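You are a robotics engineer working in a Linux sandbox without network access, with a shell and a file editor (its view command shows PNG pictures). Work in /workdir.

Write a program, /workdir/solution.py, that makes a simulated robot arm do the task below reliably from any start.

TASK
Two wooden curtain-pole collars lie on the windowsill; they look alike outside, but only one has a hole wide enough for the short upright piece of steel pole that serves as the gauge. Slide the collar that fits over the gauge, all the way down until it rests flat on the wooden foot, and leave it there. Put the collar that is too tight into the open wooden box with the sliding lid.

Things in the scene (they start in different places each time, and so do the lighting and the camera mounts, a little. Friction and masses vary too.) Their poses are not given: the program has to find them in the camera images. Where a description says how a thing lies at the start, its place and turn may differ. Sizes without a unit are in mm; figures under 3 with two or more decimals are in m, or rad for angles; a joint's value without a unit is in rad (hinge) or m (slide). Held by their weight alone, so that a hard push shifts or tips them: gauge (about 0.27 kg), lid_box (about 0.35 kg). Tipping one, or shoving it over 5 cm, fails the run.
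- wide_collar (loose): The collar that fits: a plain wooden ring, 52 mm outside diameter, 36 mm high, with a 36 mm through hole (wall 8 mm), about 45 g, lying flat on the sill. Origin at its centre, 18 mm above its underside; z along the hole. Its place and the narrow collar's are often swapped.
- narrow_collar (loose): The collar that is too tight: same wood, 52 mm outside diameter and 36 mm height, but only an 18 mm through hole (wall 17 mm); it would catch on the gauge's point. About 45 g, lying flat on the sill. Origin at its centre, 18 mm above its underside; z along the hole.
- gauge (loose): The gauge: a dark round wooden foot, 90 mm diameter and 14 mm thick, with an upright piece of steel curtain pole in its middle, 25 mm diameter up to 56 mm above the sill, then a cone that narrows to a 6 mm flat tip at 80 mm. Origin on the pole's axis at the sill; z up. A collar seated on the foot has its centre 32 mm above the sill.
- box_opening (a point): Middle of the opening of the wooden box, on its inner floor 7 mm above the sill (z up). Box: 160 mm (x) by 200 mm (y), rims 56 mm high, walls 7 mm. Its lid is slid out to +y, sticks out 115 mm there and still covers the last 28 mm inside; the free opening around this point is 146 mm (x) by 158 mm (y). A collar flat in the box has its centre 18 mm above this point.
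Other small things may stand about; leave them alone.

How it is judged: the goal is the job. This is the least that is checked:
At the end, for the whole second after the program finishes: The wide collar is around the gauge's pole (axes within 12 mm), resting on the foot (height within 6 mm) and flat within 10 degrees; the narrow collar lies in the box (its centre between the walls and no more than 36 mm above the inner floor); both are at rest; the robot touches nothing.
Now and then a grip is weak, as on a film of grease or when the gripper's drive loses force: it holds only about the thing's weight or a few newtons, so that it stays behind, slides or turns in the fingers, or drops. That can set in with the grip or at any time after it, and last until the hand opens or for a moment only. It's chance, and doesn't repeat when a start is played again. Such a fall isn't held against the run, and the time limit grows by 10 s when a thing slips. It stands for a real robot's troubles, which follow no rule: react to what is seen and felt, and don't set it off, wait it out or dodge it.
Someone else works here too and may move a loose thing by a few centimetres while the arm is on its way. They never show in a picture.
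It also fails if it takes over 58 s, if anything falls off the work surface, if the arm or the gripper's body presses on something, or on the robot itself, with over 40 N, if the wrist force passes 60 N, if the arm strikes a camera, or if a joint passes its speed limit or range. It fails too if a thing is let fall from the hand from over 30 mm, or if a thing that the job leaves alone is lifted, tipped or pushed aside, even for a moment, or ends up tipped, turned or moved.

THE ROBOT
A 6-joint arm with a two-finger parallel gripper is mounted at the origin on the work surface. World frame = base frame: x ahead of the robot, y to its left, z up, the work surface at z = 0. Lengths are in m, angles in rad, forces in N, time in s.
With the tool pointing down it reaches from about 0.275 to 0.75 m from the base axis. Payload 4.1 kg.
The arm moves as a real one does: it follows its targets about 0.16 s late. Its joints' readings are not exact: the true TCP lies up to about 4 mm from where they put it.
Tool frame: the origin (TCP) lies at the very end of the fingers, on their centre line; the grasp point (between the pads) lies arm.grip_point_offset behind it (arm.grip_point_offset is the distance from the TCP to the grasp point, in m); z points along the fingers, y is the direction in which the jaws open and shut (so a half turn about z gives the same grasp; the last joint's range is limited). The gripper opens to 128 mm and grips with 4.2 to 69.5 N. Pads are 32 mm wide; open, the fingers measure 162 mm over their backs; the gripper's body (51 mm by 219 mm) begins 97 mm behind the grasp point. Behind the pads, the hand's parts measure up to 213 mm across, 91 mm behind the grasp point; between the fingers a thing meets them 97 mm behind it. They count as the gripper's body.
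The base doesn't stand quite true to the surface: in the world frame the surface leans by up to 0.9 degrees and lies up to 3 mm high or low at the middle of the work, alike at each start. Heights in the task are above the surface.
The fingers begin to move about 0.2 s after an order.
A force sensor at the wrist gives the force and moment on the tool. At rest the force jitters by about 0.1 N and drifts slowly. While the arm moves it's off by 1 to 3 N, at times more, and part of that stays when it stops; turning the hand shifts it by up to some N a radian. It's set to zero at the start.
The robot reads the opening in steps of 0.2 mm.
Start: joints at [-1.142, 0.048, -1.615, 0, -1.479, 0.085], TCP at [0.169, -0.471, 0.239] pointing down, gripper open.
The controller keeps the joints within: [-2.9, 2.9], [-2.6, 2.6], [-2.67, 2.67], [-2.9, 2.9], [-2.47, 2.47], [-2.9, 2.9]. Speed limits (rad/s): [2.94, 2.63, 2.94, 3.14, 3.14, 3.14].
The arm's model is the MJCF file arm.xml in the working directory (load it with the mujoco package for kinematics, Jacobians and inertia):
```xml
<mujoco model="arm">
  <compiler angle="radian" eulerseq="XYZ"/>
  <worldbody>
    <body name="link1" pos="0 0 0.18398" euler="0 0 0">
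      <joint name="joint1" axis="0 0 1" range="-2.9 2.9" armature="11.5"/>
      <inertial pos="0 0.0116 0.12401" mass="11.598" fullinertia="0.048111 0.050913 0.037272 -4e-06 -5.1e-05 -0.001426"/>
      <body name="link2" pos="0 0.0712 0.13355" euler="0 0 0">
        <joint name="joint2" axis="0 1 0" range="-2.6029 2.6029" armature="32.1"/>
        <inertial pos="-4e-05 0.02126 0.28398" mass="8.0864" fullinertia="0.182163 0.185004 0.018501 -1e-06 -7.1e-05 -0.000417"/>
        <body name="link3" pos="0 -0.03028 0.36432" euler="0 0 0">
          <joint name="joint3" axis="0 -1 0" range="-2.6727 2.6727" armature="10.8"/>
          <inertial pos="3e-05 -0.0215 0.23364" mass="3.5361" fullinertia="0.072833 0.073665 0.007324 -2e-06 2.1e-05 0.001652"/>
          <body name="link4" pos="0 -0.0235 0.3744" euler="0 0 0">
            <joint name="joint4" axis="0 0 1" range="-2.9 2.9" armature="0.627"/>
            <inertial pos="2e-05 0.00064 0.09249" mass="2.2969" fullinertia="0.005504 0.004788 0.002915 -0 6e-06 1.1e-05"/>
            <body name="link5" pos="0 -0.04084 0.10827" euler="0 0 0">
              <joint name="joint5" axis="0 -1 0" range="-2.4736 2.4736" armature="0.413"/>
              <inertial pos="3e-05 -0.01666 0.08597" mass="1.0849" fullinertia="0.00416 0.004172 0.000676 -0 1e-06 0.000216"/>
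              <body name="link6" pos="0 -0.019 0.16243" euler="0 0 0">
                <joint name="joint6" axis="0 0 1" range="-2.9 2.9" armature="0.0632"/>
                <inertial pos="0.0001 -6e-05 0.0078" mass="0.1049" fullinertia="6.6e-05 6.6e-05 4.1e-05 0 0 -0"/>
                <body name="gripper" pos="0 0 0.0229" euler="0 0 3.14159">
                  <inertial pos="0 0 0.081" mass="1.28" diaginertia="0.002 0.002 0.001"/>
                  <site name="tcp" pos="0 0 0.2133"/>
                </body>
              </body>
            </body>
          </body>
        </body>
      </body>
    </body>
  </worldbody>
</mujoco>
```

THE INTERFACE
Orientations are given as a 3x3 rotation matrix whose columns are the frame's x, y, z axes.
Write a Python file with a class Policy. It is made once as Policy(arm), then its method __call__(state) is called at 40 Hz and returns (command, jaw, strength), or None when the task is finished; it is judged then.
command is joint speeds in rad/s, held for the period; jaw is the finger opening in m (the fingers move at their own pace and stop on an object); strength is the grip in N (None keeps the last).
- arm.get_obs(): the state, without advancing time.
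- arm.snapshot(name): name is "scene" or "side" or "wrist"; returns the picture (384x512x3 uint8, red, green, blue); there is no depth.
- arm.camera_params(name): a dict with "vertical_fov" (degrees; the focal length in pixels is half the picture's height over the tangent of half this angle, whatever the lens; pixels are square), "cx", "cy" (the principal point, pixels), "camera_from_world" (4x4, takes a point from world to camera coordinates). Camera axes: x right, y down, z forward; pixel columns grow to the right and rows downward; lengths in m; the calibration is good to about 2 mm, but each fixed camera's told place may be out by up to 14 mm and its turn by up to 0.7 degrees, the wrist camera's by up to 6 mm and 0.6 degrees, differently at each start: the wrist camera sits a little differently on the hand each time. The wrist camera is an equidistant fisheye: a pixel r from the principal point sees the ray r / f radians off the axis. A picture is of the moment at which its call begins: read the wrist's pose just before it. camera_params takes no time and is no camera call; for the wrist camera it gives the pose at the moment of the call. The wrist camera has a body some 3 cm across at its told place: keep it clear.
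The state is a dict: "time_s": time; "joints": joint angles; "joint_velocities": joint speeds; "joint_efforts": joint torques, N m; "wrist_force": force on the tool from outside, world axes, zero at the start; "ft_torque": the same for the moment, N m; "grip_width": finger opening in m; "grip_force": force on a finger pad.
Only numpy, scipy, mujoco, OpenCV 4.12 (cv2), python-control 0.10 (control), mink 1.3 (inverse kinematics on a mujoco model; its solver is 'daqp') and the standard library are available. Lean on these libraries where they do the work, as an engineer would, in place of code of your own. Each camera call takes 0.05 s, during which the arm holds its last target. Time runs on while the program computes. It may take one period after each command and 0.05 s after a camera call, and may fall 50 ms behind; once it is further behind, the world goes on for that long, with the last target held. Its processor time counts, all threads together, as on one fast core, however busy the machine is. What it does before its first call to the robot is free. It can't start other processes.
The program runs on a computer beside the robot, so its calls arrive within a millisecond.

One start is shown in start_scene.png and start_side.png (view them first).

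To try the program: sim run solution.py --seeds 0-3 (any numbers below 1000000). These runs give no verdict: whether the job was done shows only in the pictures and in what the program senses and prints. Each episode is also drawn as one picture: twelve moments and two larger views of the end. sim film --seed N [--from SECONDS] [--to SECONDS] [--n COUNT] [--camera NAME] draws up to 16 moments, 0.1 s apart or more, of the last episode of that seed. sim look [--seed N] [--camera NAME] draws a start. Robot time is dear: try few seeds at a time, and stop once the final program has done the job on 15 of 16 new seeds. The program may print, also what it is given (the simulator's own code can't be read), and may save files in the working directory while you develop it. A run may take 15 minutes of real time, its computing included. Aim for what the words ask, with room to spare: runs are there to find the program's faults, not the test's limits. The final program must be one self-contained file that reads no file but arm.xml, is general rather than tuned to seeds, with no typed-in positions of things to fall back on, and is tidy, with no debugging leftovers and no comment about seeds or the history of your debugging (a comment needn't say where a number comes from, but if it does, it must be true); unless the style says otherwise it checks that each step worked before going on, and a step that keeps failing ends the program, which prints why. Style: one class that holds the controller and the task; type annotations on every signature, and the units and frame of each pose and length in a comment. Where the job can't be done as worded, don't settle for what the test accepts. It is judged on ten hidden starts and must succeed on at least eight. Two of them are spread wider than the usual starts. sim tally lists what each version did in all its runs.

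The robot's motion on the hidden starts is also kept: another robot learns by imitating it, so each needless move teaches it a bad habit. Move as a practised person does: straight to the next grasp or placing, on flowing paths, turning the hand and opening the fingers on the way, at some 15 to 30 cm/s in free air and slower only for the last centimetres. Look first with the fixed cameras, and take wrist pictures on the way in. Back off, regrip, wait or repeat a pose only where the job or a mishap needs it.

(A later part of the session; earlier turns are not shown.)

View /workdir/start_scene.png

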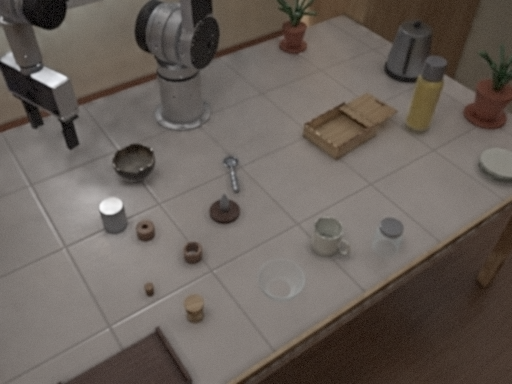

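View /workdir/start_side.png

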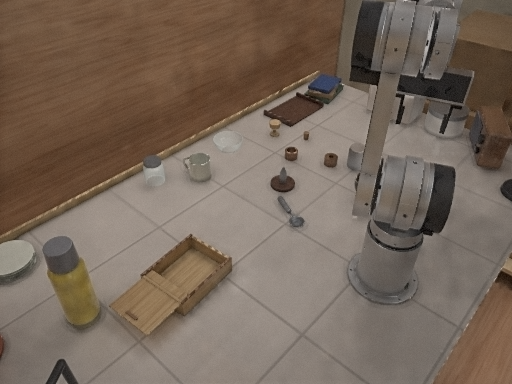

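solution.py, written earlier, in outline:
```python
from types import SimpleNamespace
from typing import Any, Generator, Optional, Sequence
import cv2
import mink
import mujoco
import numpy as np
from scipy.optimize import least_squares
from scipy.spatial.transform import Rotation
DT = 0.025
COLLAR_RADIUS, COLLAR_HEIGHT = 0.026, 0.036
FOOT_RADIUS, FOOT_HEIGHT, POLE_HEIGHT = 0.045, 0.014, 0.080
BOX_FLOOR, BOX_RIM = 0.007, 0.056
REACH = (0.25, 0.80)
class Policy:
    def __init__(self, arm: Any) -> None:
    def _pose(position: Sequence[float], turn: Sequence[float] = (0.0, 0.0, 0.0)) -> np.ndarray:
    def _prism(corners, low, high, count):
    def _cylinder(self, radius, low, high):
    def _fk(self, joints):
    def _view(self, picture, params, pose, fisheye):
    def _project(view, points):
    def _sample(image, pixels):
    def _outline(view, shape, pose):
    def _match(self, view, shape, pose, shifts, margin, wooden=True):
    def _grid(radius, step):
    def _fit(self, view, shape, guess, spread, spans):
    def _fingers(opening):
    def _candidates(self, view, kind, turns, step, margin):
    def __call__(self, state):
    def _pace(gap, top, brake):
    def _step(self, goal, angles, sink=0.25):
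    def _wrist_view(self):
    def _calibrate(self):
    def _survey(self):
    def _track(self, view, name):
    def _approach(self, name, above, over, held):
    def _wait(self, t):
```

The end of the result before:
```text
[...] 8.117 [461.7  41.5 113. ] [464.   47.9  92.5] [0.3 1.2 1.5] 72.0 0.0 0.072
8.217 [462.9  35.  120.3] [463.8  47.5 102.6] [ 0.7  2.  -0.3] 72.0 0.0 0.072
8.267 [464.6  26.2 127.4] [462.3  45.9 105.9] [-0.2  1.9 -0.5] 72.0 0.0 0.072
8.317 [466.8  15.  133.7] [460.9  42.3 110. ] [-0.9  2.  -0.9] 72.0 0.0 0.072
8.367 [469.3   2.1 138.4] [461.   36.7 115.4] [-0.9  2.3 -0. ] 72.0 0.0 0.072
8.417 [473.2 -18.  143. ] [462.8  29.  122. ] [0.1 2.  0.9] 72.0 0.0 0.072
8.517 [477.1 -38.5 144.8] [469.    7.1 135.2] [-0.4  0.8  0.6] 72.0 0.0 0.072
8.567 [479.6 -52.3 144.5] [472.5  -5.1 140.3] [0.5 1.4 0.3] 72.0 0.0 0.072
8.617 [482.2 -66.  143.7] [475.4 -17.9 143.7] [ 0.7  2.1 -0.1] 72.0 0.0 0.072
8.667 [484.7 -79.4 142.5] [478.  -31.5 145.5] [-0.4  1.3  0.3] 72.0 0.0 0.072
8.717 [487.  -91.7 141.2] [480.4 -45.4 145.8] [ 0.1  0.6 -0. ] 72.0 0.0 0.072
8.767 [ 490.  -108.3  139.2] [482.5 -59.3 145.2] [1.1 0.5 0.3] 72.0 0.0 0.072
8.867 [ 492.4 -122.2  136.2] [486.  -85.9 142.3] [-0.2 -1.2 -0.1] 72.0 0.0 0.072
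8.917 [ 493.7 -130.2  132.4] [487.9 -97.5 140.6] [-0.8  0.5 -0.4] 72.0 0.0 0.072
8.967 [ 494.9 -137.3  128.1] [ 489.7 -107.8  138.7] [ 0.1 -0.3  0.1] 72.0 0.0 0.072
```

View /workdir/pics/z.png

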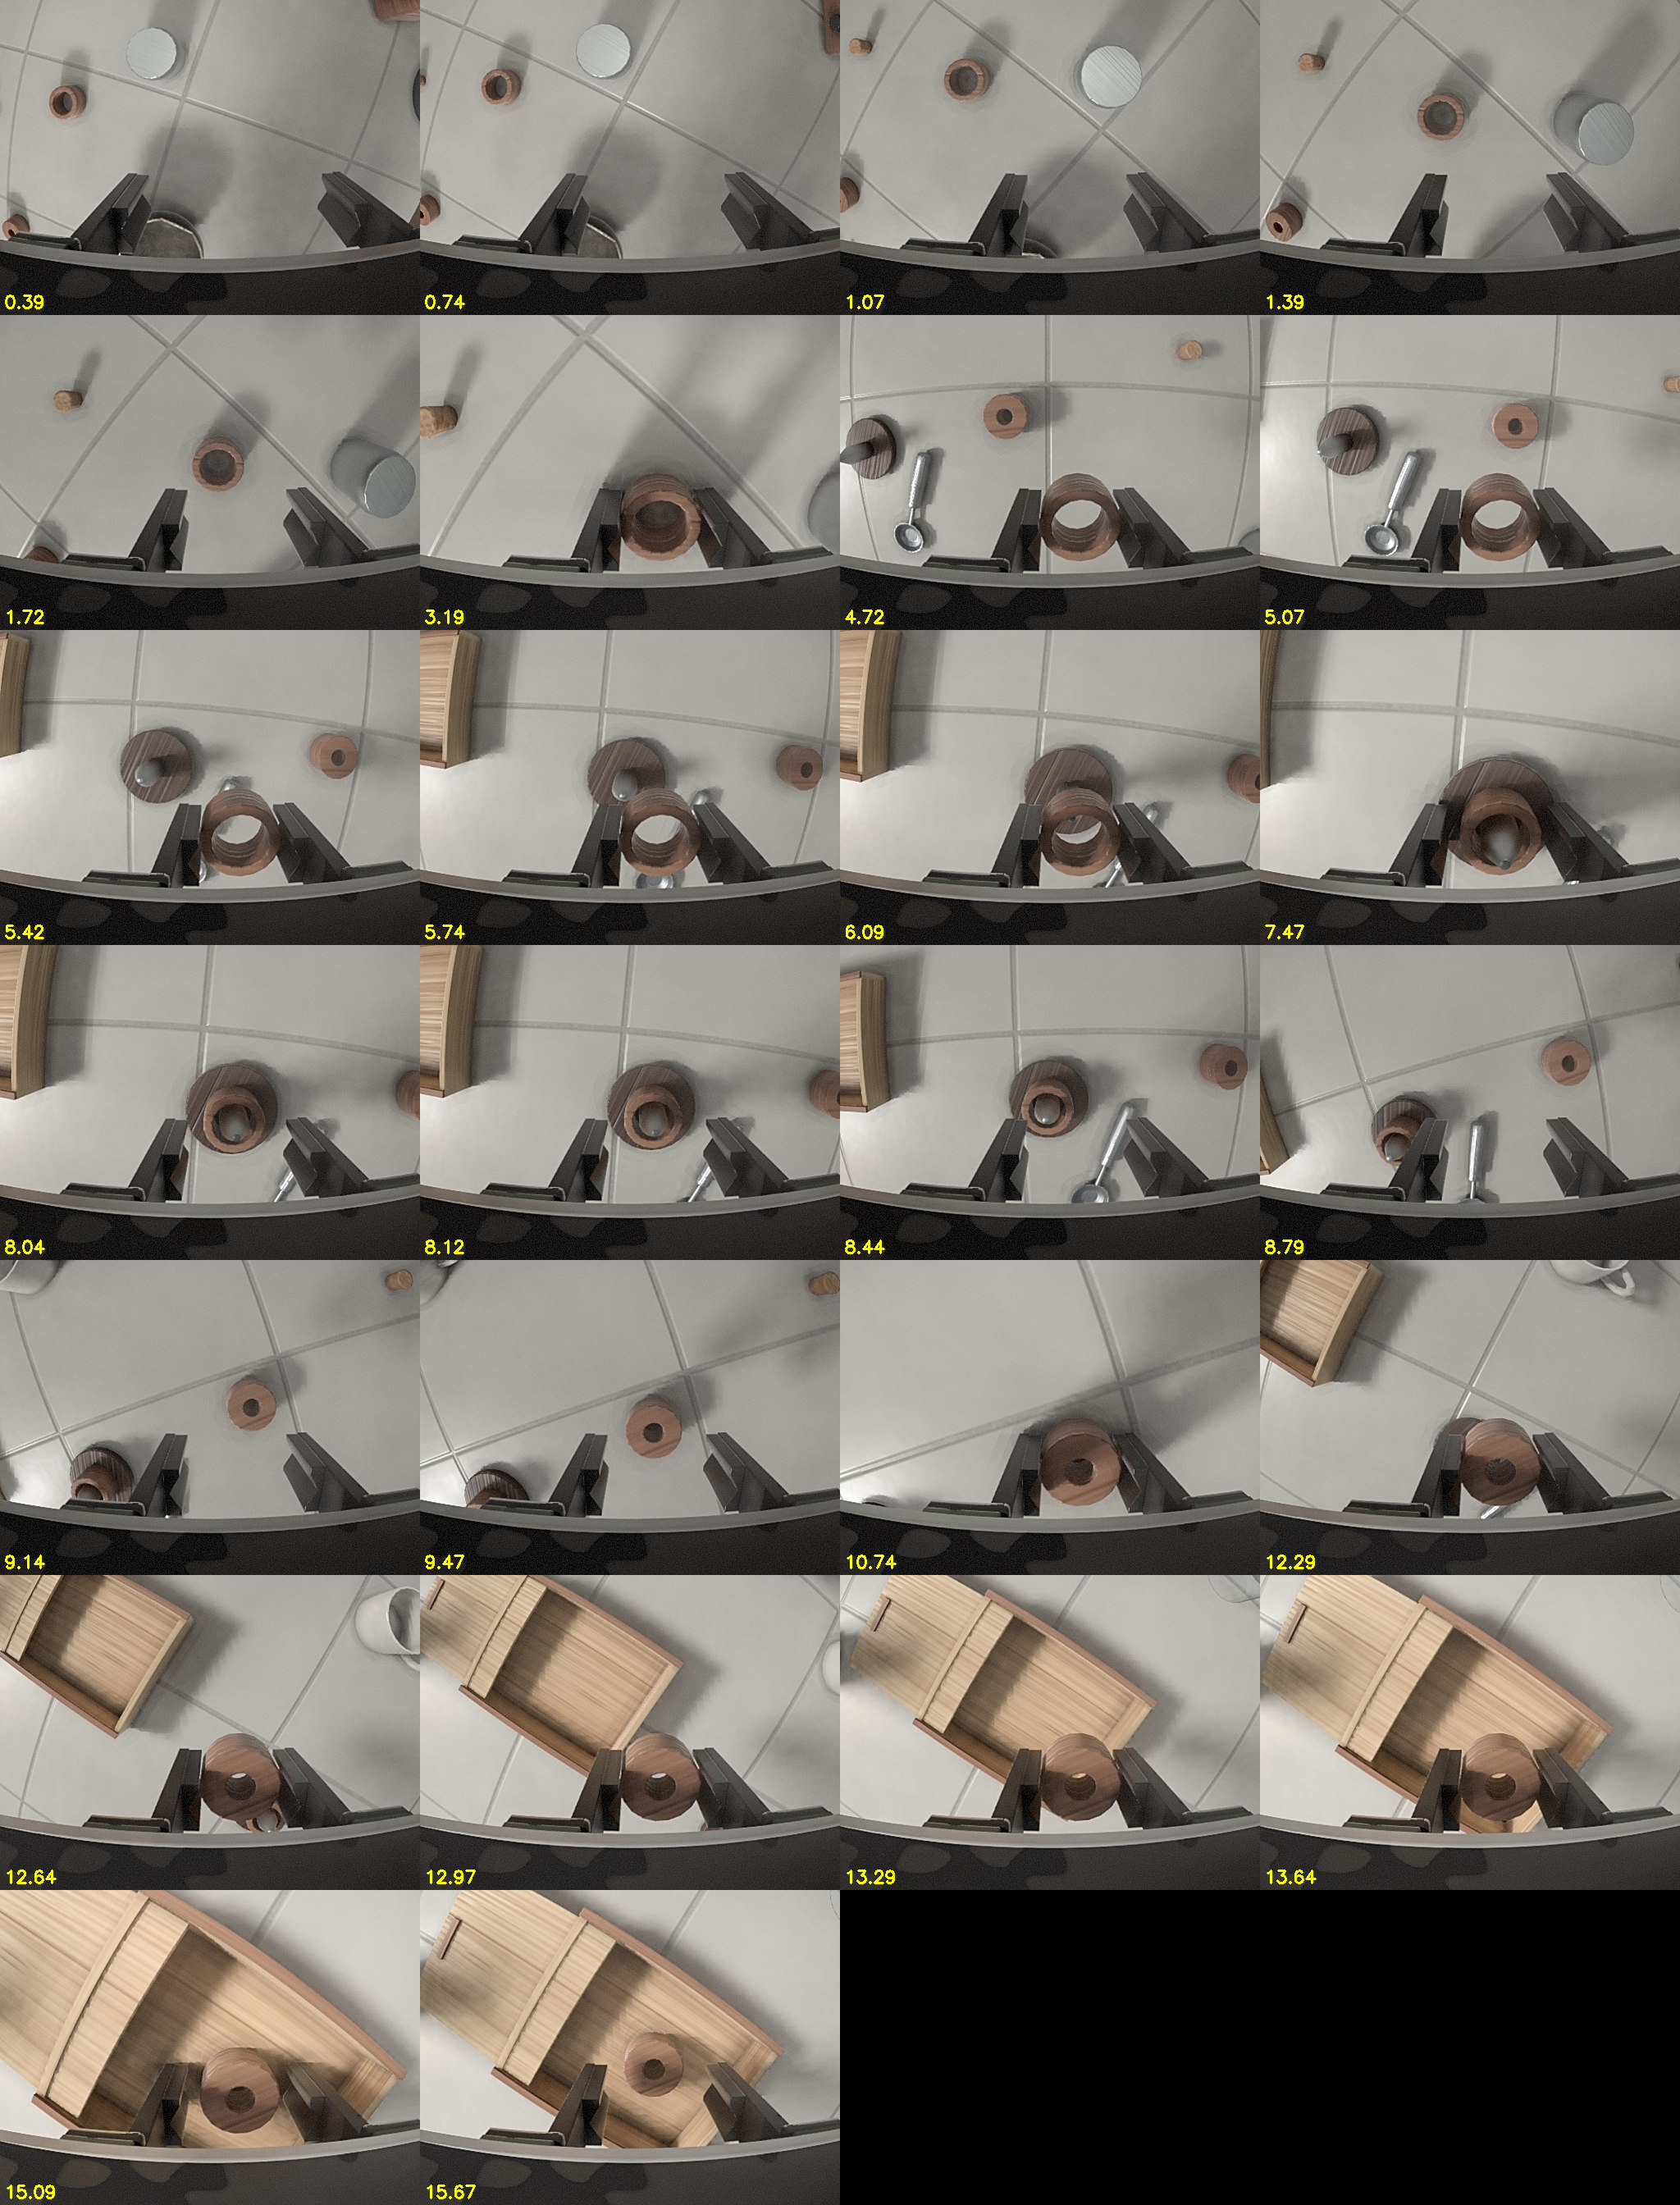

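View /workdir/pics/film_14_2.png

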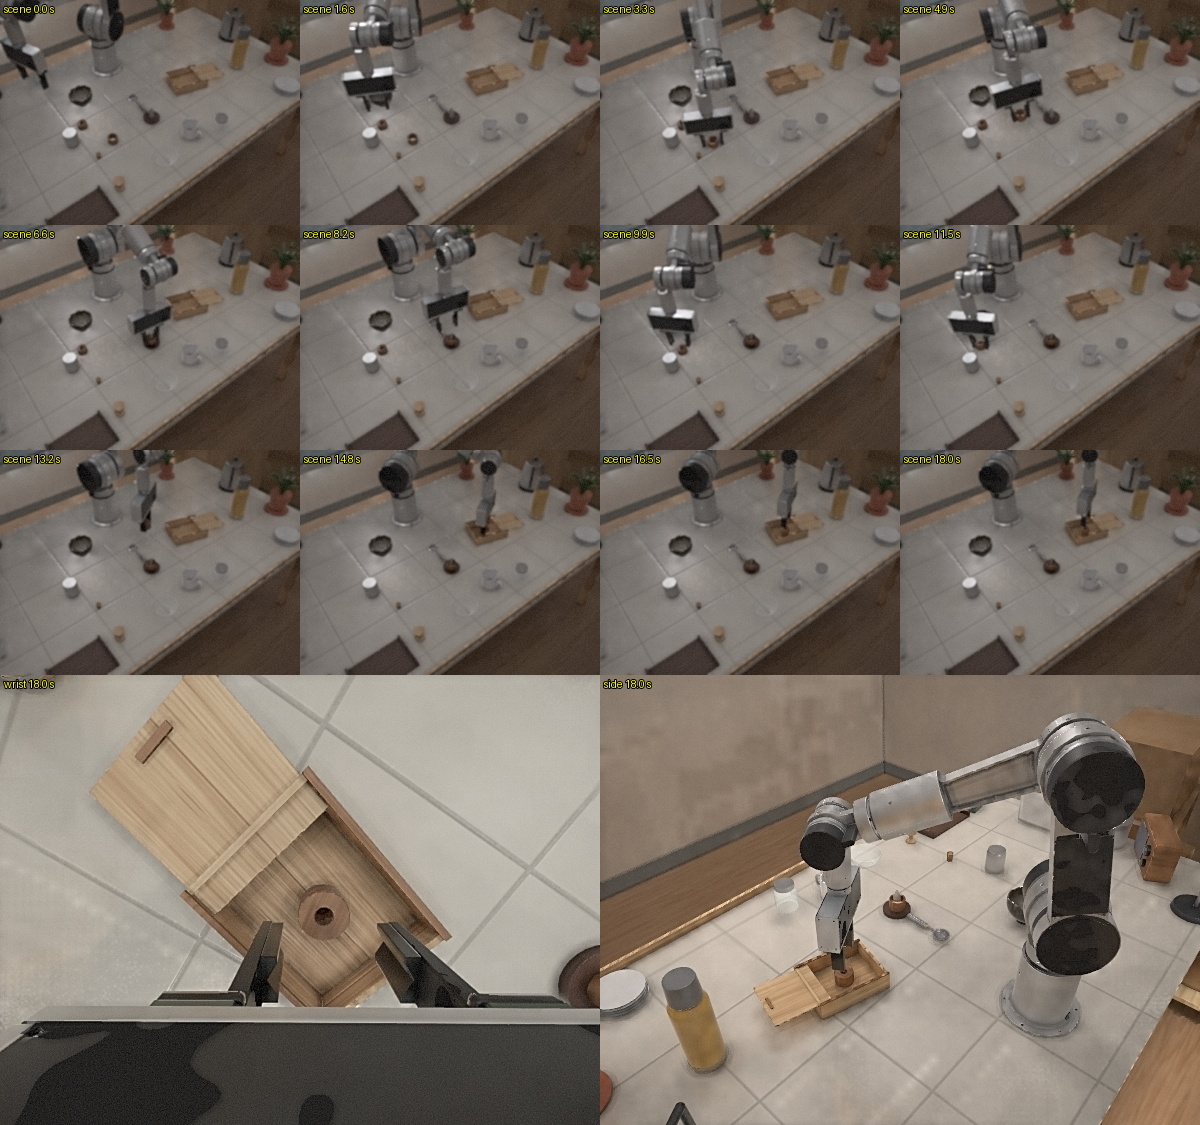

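```bash
cd /workdir; cat > t3.py <<'E'
import pickle,glob,cv2,numpy as np,time
from solution import *
np.set_printoptions(precision=1,suppress=True,linewidth=200)
class A:
    def get_obs(s): return s.p['st']
    def camera_params(s,n): return s.p['p']
    def snapshot(s,n): return s.p['im']
a=A();P=Policy(a)
ims=[];E=[]
for f,sets in(('data/r1799213284.40.pkl',(('wide',0.3,1.8),('narrow',4,5.8),('narrow',8,9.5),('gauge',4,5.5))),('data/r1799213290.12.pkl',(('wide',1.9,2.4),('narrow',8.5,9.8),('gauge',4,5.5)))):
  L=pickle.load(open(f,'rb'));P.mount=L['mount']
  for name,t0,t1 in sets:
    sh=P.shapes.get(name,P.shapes['collar']); print(name)
    for p in L['pics']:
        if p['n']=='wrist' and t0<p['st']['time_s']<t1:
            a.p=p; v=P._wrist_view(); g=L['pics'][-1]['things'][name]
            po,sup=P._fit(v,sh,g,np.array([.02,.02,.05,0,0,0]),(9,3,2))
            v.pale0=v.pale; v.pale=v.rgb@np.array([.3,.59,.11],'f4'); p2,s2=P._fit(v,sh,po,np.array([.02,.02,.05,0,0,0]),(2,2))
            v.pale=v.pale**2.2; p3,s3=P._fit(v,sh,po,np.array([.02,.02,.05,0,0,0]),(2,2))
            print(f"{p['st']['time_s']:.2f}",(v.pose[:3,3]-po[:3,3])*1e3,po[:3,3]*1e3,round(sup,2),p2[:3,3]*1e3,p3[:3,3]*1e3)
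    u=P._project(v,P._outline(v,sh,po)[0]); c=u.mean(0).astype(int)-64; c=np.maximum(c,0)
    im=cv2.resize(a.p['im'][c[1]:c[1]+128,c[0]:c[0]+128,::-1],None,fx=4,fy=4,interpolation=cv2.INTER_CUBIC)
    for w in u: cv2.circle(im,tuple(((w-c+.5)*4-.5).round().astype(int)),1,(0,255,0),-1)
    ims.append(cv2.resize(im,(512,512)))
  for p in L['pics']:
    if p['n']=='wrist' and (1<p['st']['time_s']<1.5 or 9<p['st']['time_s']<9.5 or 5<p['st']['time_s']<5.2):
        g=cv2.morphologyEx(cv2.medianBlur(p['im'],3),cv2.MORPH_CLOSE,np.ones((1,1)))
        g=np.log(cv2.medianBlur(p['im'],9).astype('f4')+10)
        e=np.sqrt((cv2.Sobel(g,-1,1,0)**2+cv2.Sobel(g,-1,0,1)**2).max(2))/4
        E.append(cv2.applyColorMap(np.clip(e*1000,0,255).astype('u1'),cv2.COLORMAP_TURBO))
cv2.imwrite('pics/z.png',np.vstack([np.hstack(ims[:3]),np.hstack(ims[3:6])]))
cv2.imwrite('pics/z2.png',np.vstack([np.hstack(E[:3]),np.hstack(E[3:6]),np.hstack(E[-3:])]))
E
python3 t3.py
```

View /workdir/pics/z.png

View /workdir/pics/z2.png

```text
wide
0.39 [-209.8  -99.   416.9] [ 422.1 -440.8   11.7] 1.0 [ 422.  -440.9   11.9] [ 421.7 -441.1   12.5]
0.74 [-175.3  -89.1  402. ] [ 421.3 -441.4   12.2] 0.91 [ 421.3 -441.5   12.1] [ 420.8 -441.8   13.2]
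1.07 [-84.6 -64.8 353.2] [ 418.7 -443.4   15.4] 0.91 [ 418.9 -443.4   15.1] [ 418.5 -443.7   16.4]
1.39 [  1.9 -51.7 323. ] [ 417.  -444.3   16.3] 0.93 [ 417.1 -444.6   17.3] [ 417.1 -444.7   17.8]
1.72 [ 52.3 -46.5 292.4] [ 416.3 -445.1   18.6] 0.85 [ 416.3 -445.3   18.8] [ 416.5 -445.4   19.6]
narrow
4.72 [ 21.6 -52.2 338.5] [ 499.  -162.7   14.8] 0.8 [ 499.4 -163.5   17.4] [ 499.4 -163.7   18.4]
5.07 [ 27.7  55.9 340.6] [ 499.3 -166.5    8.7] 0.78 [ 499.7 -165.9   11. ] [ 500.  -165.2   13.3]
5.42 [ 31.4 154.2 325.6] [ 500.9 -168.1   12.1] 0.98 [ 501.  -168.    12.1] [ 501.  -167.8   12.7]
5.74 [ 35.4 216.8 310.6] [ 501.6 -169.5   13. ] 0.96 [ 501.7 -168.8   13.8] [ 501.7 -168.5   14.2]
narrow
8.04 [ 37.4 243.7 256.4] [ 502.2 -170.2   14.2] 1.0 [ 502. -171.   13.] [ 502.2 -170.1   14. ]
8.12 [ 38.  244.  270.7] [ 502.1 -170.4   13.3] 0.92 [ 502.1 -170.6   12.6] [ 502.2 -170.1   13.4]
8.44 [ 44.  210.9 303.9] [ 501.2 -170.2   12. ] 0.96 [ 501.3 -169.8   12.5] [ 501.3 -169.5   13. ]
8.79 [ 65.2  96.9 323.2] [ 499.7 -166.4   12.4] 0.83 [ 499.8 -166.3   13. ] [ 499.8 -166.2   13.1]
9.14 [ 78.3  18.6 305.6] [ 498.5 -164.1   13.1] 0.78 [ 498.6 -164.2   13.4] [ 498.8 -164.1   14. ]
9.47 [ 83.6  -6.2 266.5] [ 498.1 -163.2   13.3] 0.78 [ 498.3 -163.3   13.7] [ 498.4 -163.3   13.9]
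gauge
4.72 [  62.5 -267.2  361.5] [458.1  52.2  -8.2] 0.9 [458.2  52.   -8. ] [458.4  51.   -7. ]
5.07 [  67.6 -159.8  356.2] [459.5  49.2  -6.9] 0.95 [459.4  49.1  -6.8] [459.6  48.7  -6.2]
5.42 [ 71.6 -61.  343.7] [460.8  47.2  -6. ] 0.92 [461.4  46.6  -4.5] [461.8  46.   -2.7]
wide
1.98 [ -4.1 -41.4 321.3] [ 556.8 -301.3   14.3] 0.72 [ 555.7 -303.2   23.3] [ 555.9 -303.    22.3]
2.33 [ 56.6 -20.7 301.2] [ 555.7 -303.1   16.4] 1.0 [ 555.8 -303.2   17.8] [ 555.9 -303.3   18.1]
narrow
8.70 [192.9 165.2 333.1] [ 357.3 -375.    15.4] 0.98 [ 357.7 -374.7   16. ] [ 358.8 -373.7   17.8]
9.03 [144.4  72.6 326.2] [ 357.9 -372.1   14.3] 0.91 [ 358.3 -371.8   15.2] [ 359.3 -371.1   17.5]
9.38 [ 97.   -6.2 311.6] [ 359.6 -368.5   17. ] 0.89 [ 359.7 -368.5   17.4] [ 360.  -368.5   18. ]
9.70 [ 78.  -38.3 280.1] [ 360.5 -367.3   17.8] 0.89 [ 360.6 -367.3   18.1] [ 360.9 -367.5   19.5]
gauge
4.60 [ 111.4 -271.8  305.5] [528.7 -43.2  -6.6] 1.0 [528.6 -42.9  -6.9] [528.9 -43.5  -6.7]
4.92 [ 106.3 -181.8  352.3] [529.3 -46.7  -7.3] 0.88 [529.4 -46.9  -7. ] [529.9 -47.8  -5.6]
5.28 [ 91.9 -72.2 344.5] [531.8 -49.5  -6. ] 0.91 [531.9 -49.7  -5.6] [532.3 -50.1  -3.8]
```

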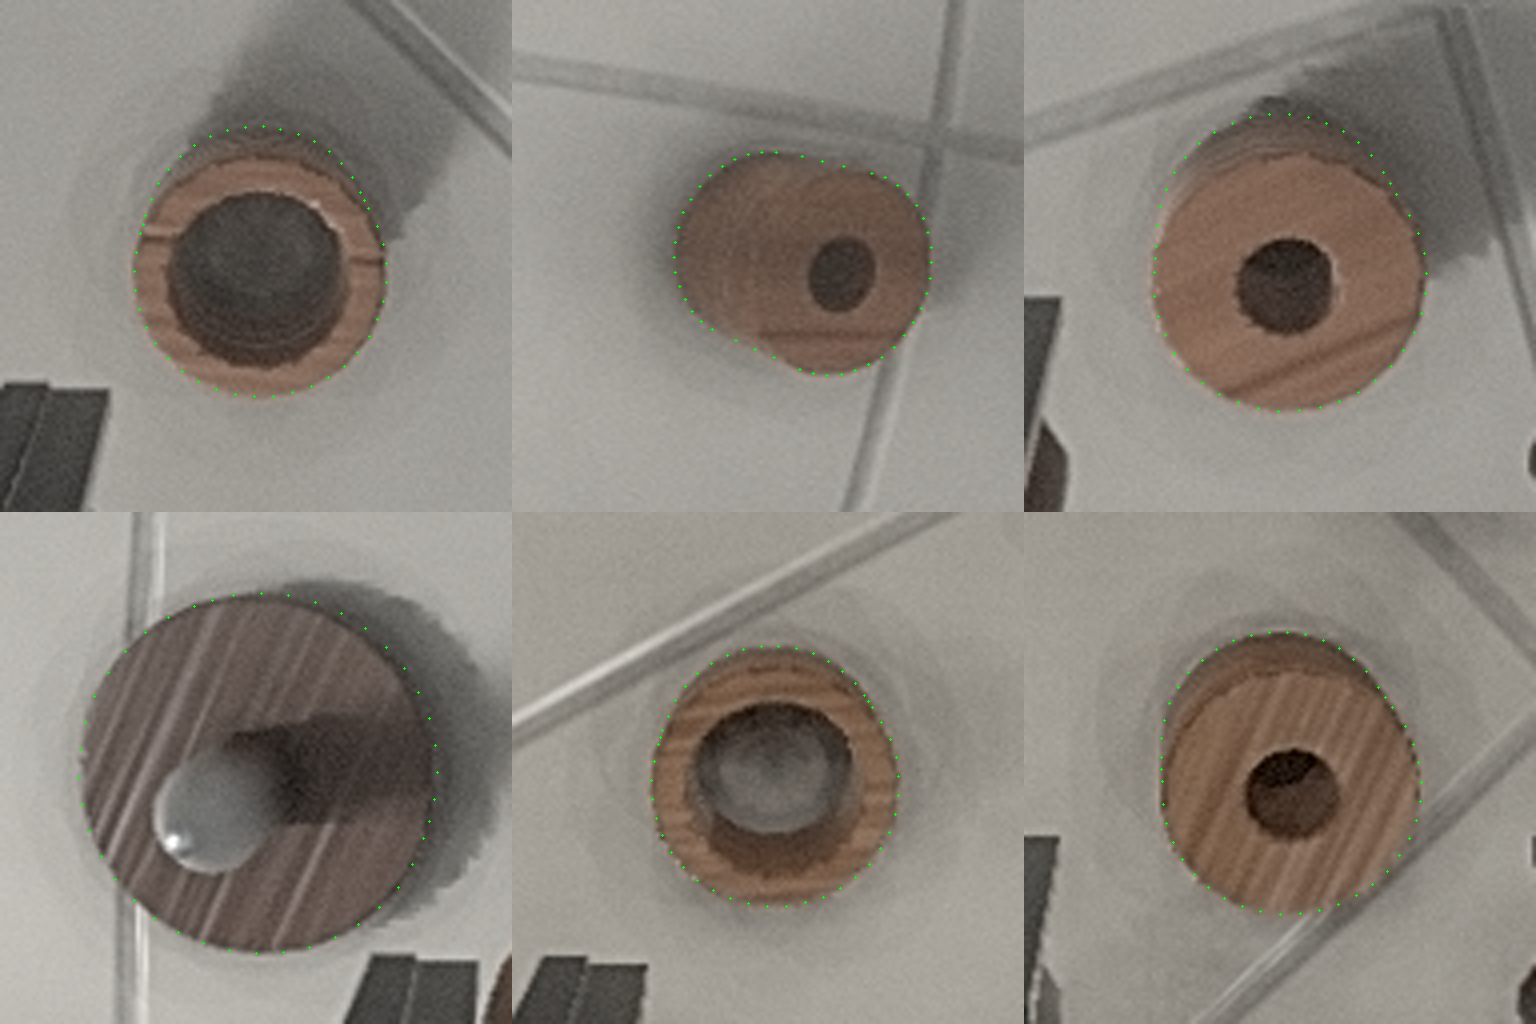

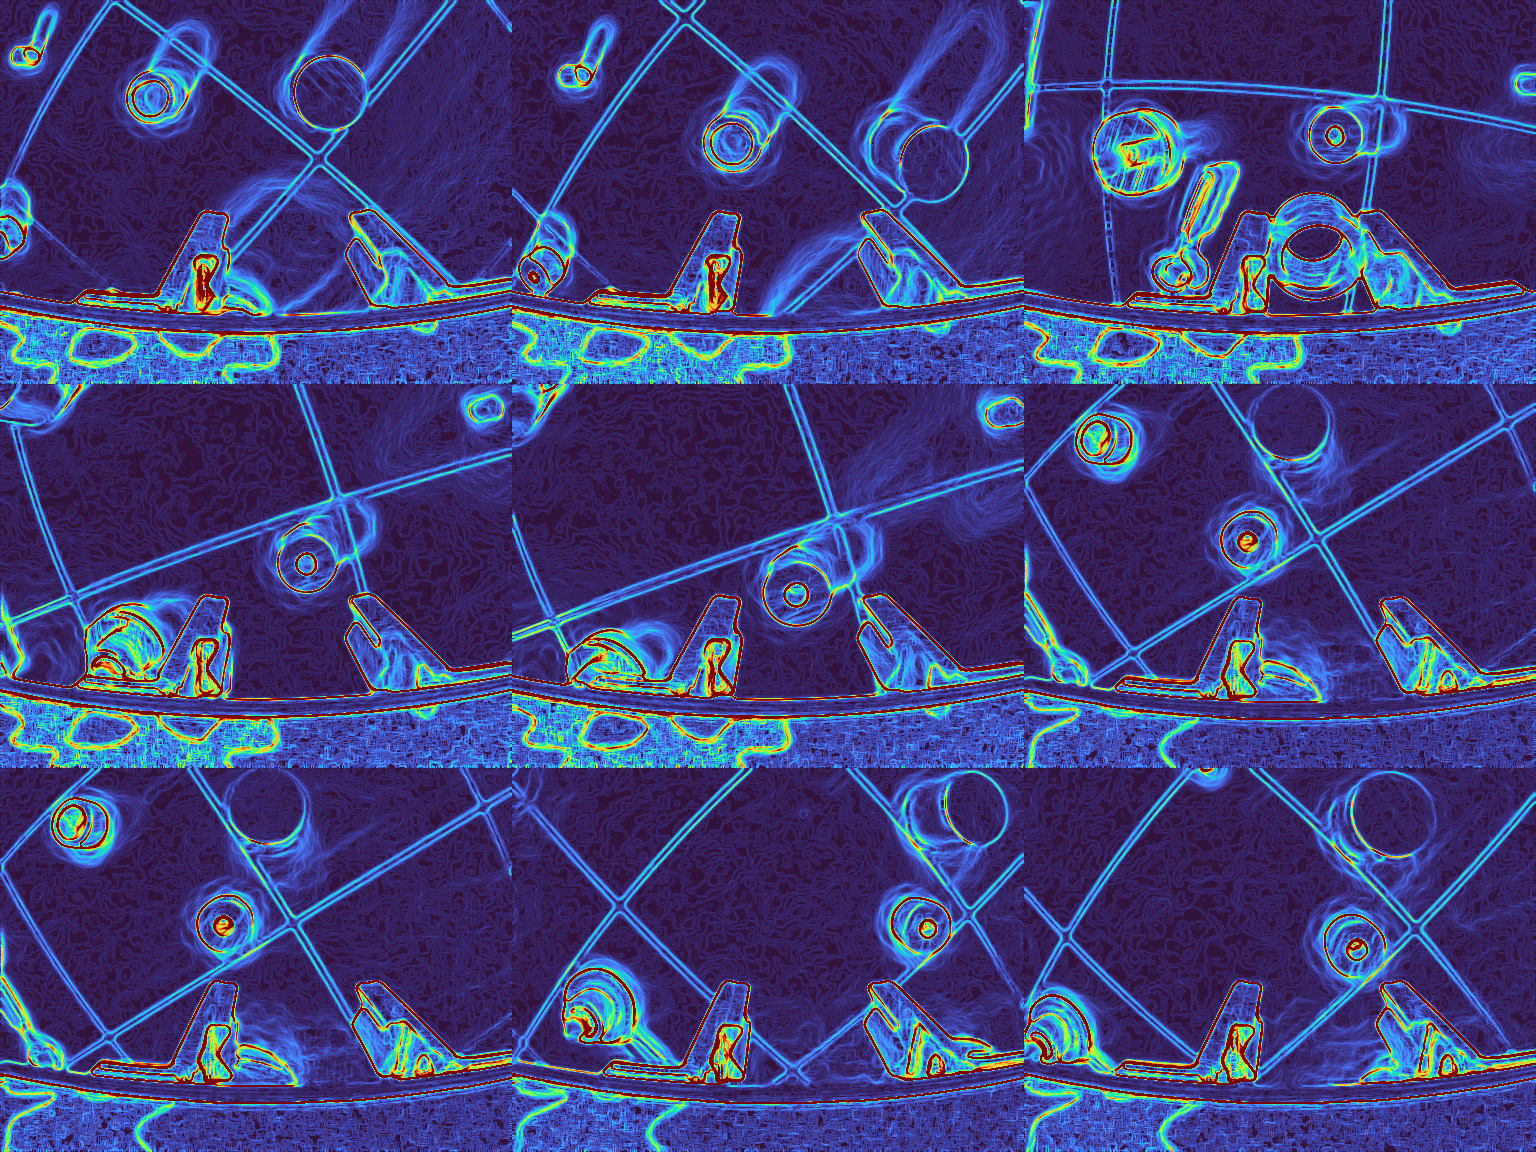

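```bash
cd /workdir; cat > t4.py <<'E'
import pickle,glob,cv2,numpy as np,time
from solution import *
np.set_printoptions(precision=1,suppress=True,linewidth=200)
class A:
    def get_obs(s): return s.p['st']
    def camera_params(s,n): return s.p['p']
    def snapshot(s,n): return s.p['im']
a=A();P=Policy(a)
for f,sets in(('data/r1799213284.40.pkl',(('wide',0.3,1.8),('narrow',4,5.8),('narrow',8,9.5),('gauge',4,5.5))),('data/r1799213290.12.pkl',(('wide',1.9,2.4),('narrow',8.5,9.8),('gauge',4,5.5)))):
  L=pickle.load(open(f,'rb'));P.mount=L['mount']
  for name,t0,t1 in sets:
   V=[]
   for p in L['pics']:
        if p['n']=='wrist' and t0<p['st']['time_s']<t1:
            a.p=p; V.append(P._wrist_view())
   for dr,dz in((0,0),(.0003,0),(.0006,0),(.0009,0),(.0004,.0004),(.0004,.001)):
    sh=P._cylinder(.045-dr*1.5,dz,.014-dz) if name=='gauge' else P._cylinder(.026-dr,-.018+dz,.018-dz)
    g=L['pics'][-1]['things'][name]; R=[];M=[]
    for v in V:
        po,sup=P._fit(v,sh,g,np.array([.02,.02,.05,0,0,0]),(9,3,2)); R.append(po[:3,3]*1e3); M.append(np.median(np.abs(P.dbg[2])))
    print(name,dr,dz,np.mean(R,0),np.std(R,0),round(np.mean(M),3),np.array(R)[:,2])
E
python3 t4.py
```

```text
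wide 0 0 [ 419.1 -443.    14.8] [2.3 1.7 2.6] 0.215 [11.7 12.2 15.4 16.3 18.6]
wide 0.0003 0 [ 418.3 -443.7   18.4] [1.3 1.5 2.3] 0.214 [15.6 16.  19.2 19.7 21.6]
wide 0.0006 0 [ 417.5 -444.4   22. ] [0.4 1.3 2. ] 0.217 [19.6 19.9 22.6 23.2 24.7]
wide 0.0009 0 [ 416.7 -445.2   25.6] [0.8 1.2 1.7] 0.217 [23.4 23.7 26.3 26.7 27.8]
wide 0.0004 0.0004 [ 417.7 -444.1   20.6] [0.7 1.3 1.7] 0.22 [18.5 19.  21.  21.4 23.2]
wide 0.0004 0.001 [ 417.2 -444.5   22.4] [0.1 1.1 0.9] 0.232 [21.3 21.6 22.5 22.5 23.9]
narrow 0 0 [ 500.2 -166.7   12.2] [1.1 2.5 2.2] 0.293 [14.8  8.7 12.1 13. ]
narrow 0.0003 0 [ 500.5 -165.8   15.4] [1.1 1.5 2.3] 0.296 [18.5 12.1 15.2 15.9]
narrow 0.0006 0 [ 500.8 -164.9   18.7] [1.1 0.6 2.2] 0.309 [22.  15.9 18.3 18.6]
narrow 0.0009 0 [ 501.1 -164.1   21.9] [1.2 0.5 2.4] 0.333 [25.7 19.2 21.3 21.4]
narrow 0.0004 0.0004 [ 500.7 -165.1   17.7] [1.2 0.9 1.9] 0.275 [20.2 14.8 17.5 18.3]
narrow 0.0004 0.001 [ 500.9 -164.6   19.2] [1.2 0.6 2.1] 0.291 [21.3 15.7 19.4 20.3]
narrow 0 0 [ 500.3 -167.4   13. ] [1.6 3.  0.7] 0.233 [14.2 13.3 12.  12.4 13.1 13.3]
narrow 0.0003 0 [ 500.9 -166.1   15.9] [1.4 2.  0.7] 0.244 [16.9 16.3 14.6 15.5 16.2 16. ]
narrow 0.0006 0 [ 501.5 -164.8   18.7] [1.2 1.1 0.7] 0.245 [19.5 18.8 17.3 18.7 19.3 18.7]
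narrow 0.0009 0 [ 502.1 -163.5   21.6] [1.  0.6 0.8] 0.249 [22.5 21.5 20.  21.8 22.5 21.4]
narrow 0.0004 0.0004 [ 501.2 -165.2   17.7] [1.3 1.4 0.4] 0.222 [17.5 18.5 17.3 17.7 17.9 17.6]
narrow 0.0004 0.001 [ 501.4 -164.8   18.6] [1.3 1.2 1. ] 0.21 [16.5 18.8 19.6 19.3 18.5 18.8]
gauge 0 0 [459.5  49.5  -7. ] [1.1 2.  0.9] 0.269 [-8.2 -6.9 -6. ]
gauge 0.0003 0 [460.1  48.   -3.7] [1.1 1.3 0.9] 0.269 [-4.9 -3.6 -2.7]
gauge 0.0006 0 [460.8  46.4  -0.4] [1.2 0.5 0.9] 0.281 [-1.6 -0.1  0.6]
gauge 0.0009 0 [461.4  44.9   2.8] [1.3 0.4 1. ] 0.283 [1.5 3.2 3.8]
gauge 0.0004 0.0004 [460.4  47.2  -2.1] [1.1 0.7 0.6] 0.266 [-2.9 -2.  -1.3]
gauge 0.0004 0.001 [460.6  46.5  -0.8] [1.  0.2 0.2] 0.247 [-1.1 -0.6 -0.6]
wide 0 0 [ 556.2 -302.2   15.3] [0.5 0.9 1. ] 0.377 [14.3 16.4]
wide 0.0003 0 [ 556.6 -302.5   18.2] [0.3 0.9 1.4] 0.386 [16.8 19.6]
wide 0.0006 0 [ 556.9 -302.8   21.4] [0.1 0.7 1.4] 0.383 [20.  22.8]
wide 0.0009 0 [ 557.2 -303.2   24.9] [0.4 0.6 1.2] 0.387 [23.7 26. ]
wide 0.0004 0.0004 [ 556.7 -302.6   19.9] [0.1 0.8 1.4] 0.392 [18.5 21.3]
wide 0.0004 0.001 [ 556.7 -302.6   20.6] [0.1 0.8 1.4] 0.383 [19.2 22. ]
narrow 0 0 [ 358.8 -370.7   16.1] [1.3 3.  1.4] 0.244 [15.4 14.3 17.  17.8]
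narrow 0.0003 0 [ 360.1 -370.3   19.2] [0.9 2.3 1.3] 0.236 [18.3 17.5 20.2 20.8]
narrow 0.0006 0 [ 361.3 -369.9   22.2] [0.6 1.6 1.3] 0.265 [21.2 20.5 23.4 23.5]
narrow 0.0009 0 [ 362.5 -369.5   25.2] [0.3 0.9 1.3] 0.289 [24.1 23.6 26.6 26.4]
narrow 0.0004 0.0004 [ 360.9 -369.9   21.3] [0.6 1.7 1.1] 0.229 [21.  19.7 22.  22.6]
narrow 0.0004 0.001 [ 361.7 -369.5   23. ] [0.4 1.2 0.8] 0.215 [23.6 21.8 23.  23.8]
gauge 0 0 [529.9 -46.5  -6.6] [1.3 2.6 0.5] 0.219 [-6.6 -7.3 -6. ]
gauge 0.0003 0 [530.9 -48.1  -3.6] [1.3 1.9 0.6] 0.215 [-4.1 -4.  -2.8]
gauge 0.0006 0 [531.8 -49.5  -0.8] [1.3 1.4 1. ] 0.216 [-1.8 -1.1  0.5]
gauge 0.0009 0 [532.8 -51.1   2.3] [1.2 0.8 1.2] 0.231 [0.8 2.4 3.7]
gauge 0.0004 0.0004 [531.3 -48.8  -2.3] [1.3 1.7 1. ] 0.19 [-3.4 -2.5 -0.9]
gauge 0.0004 0.001 [531.7 -49.4  -1.1] [1.2 1.5 1.3] 0.17 [-2.9 -0.7  0.3]
```

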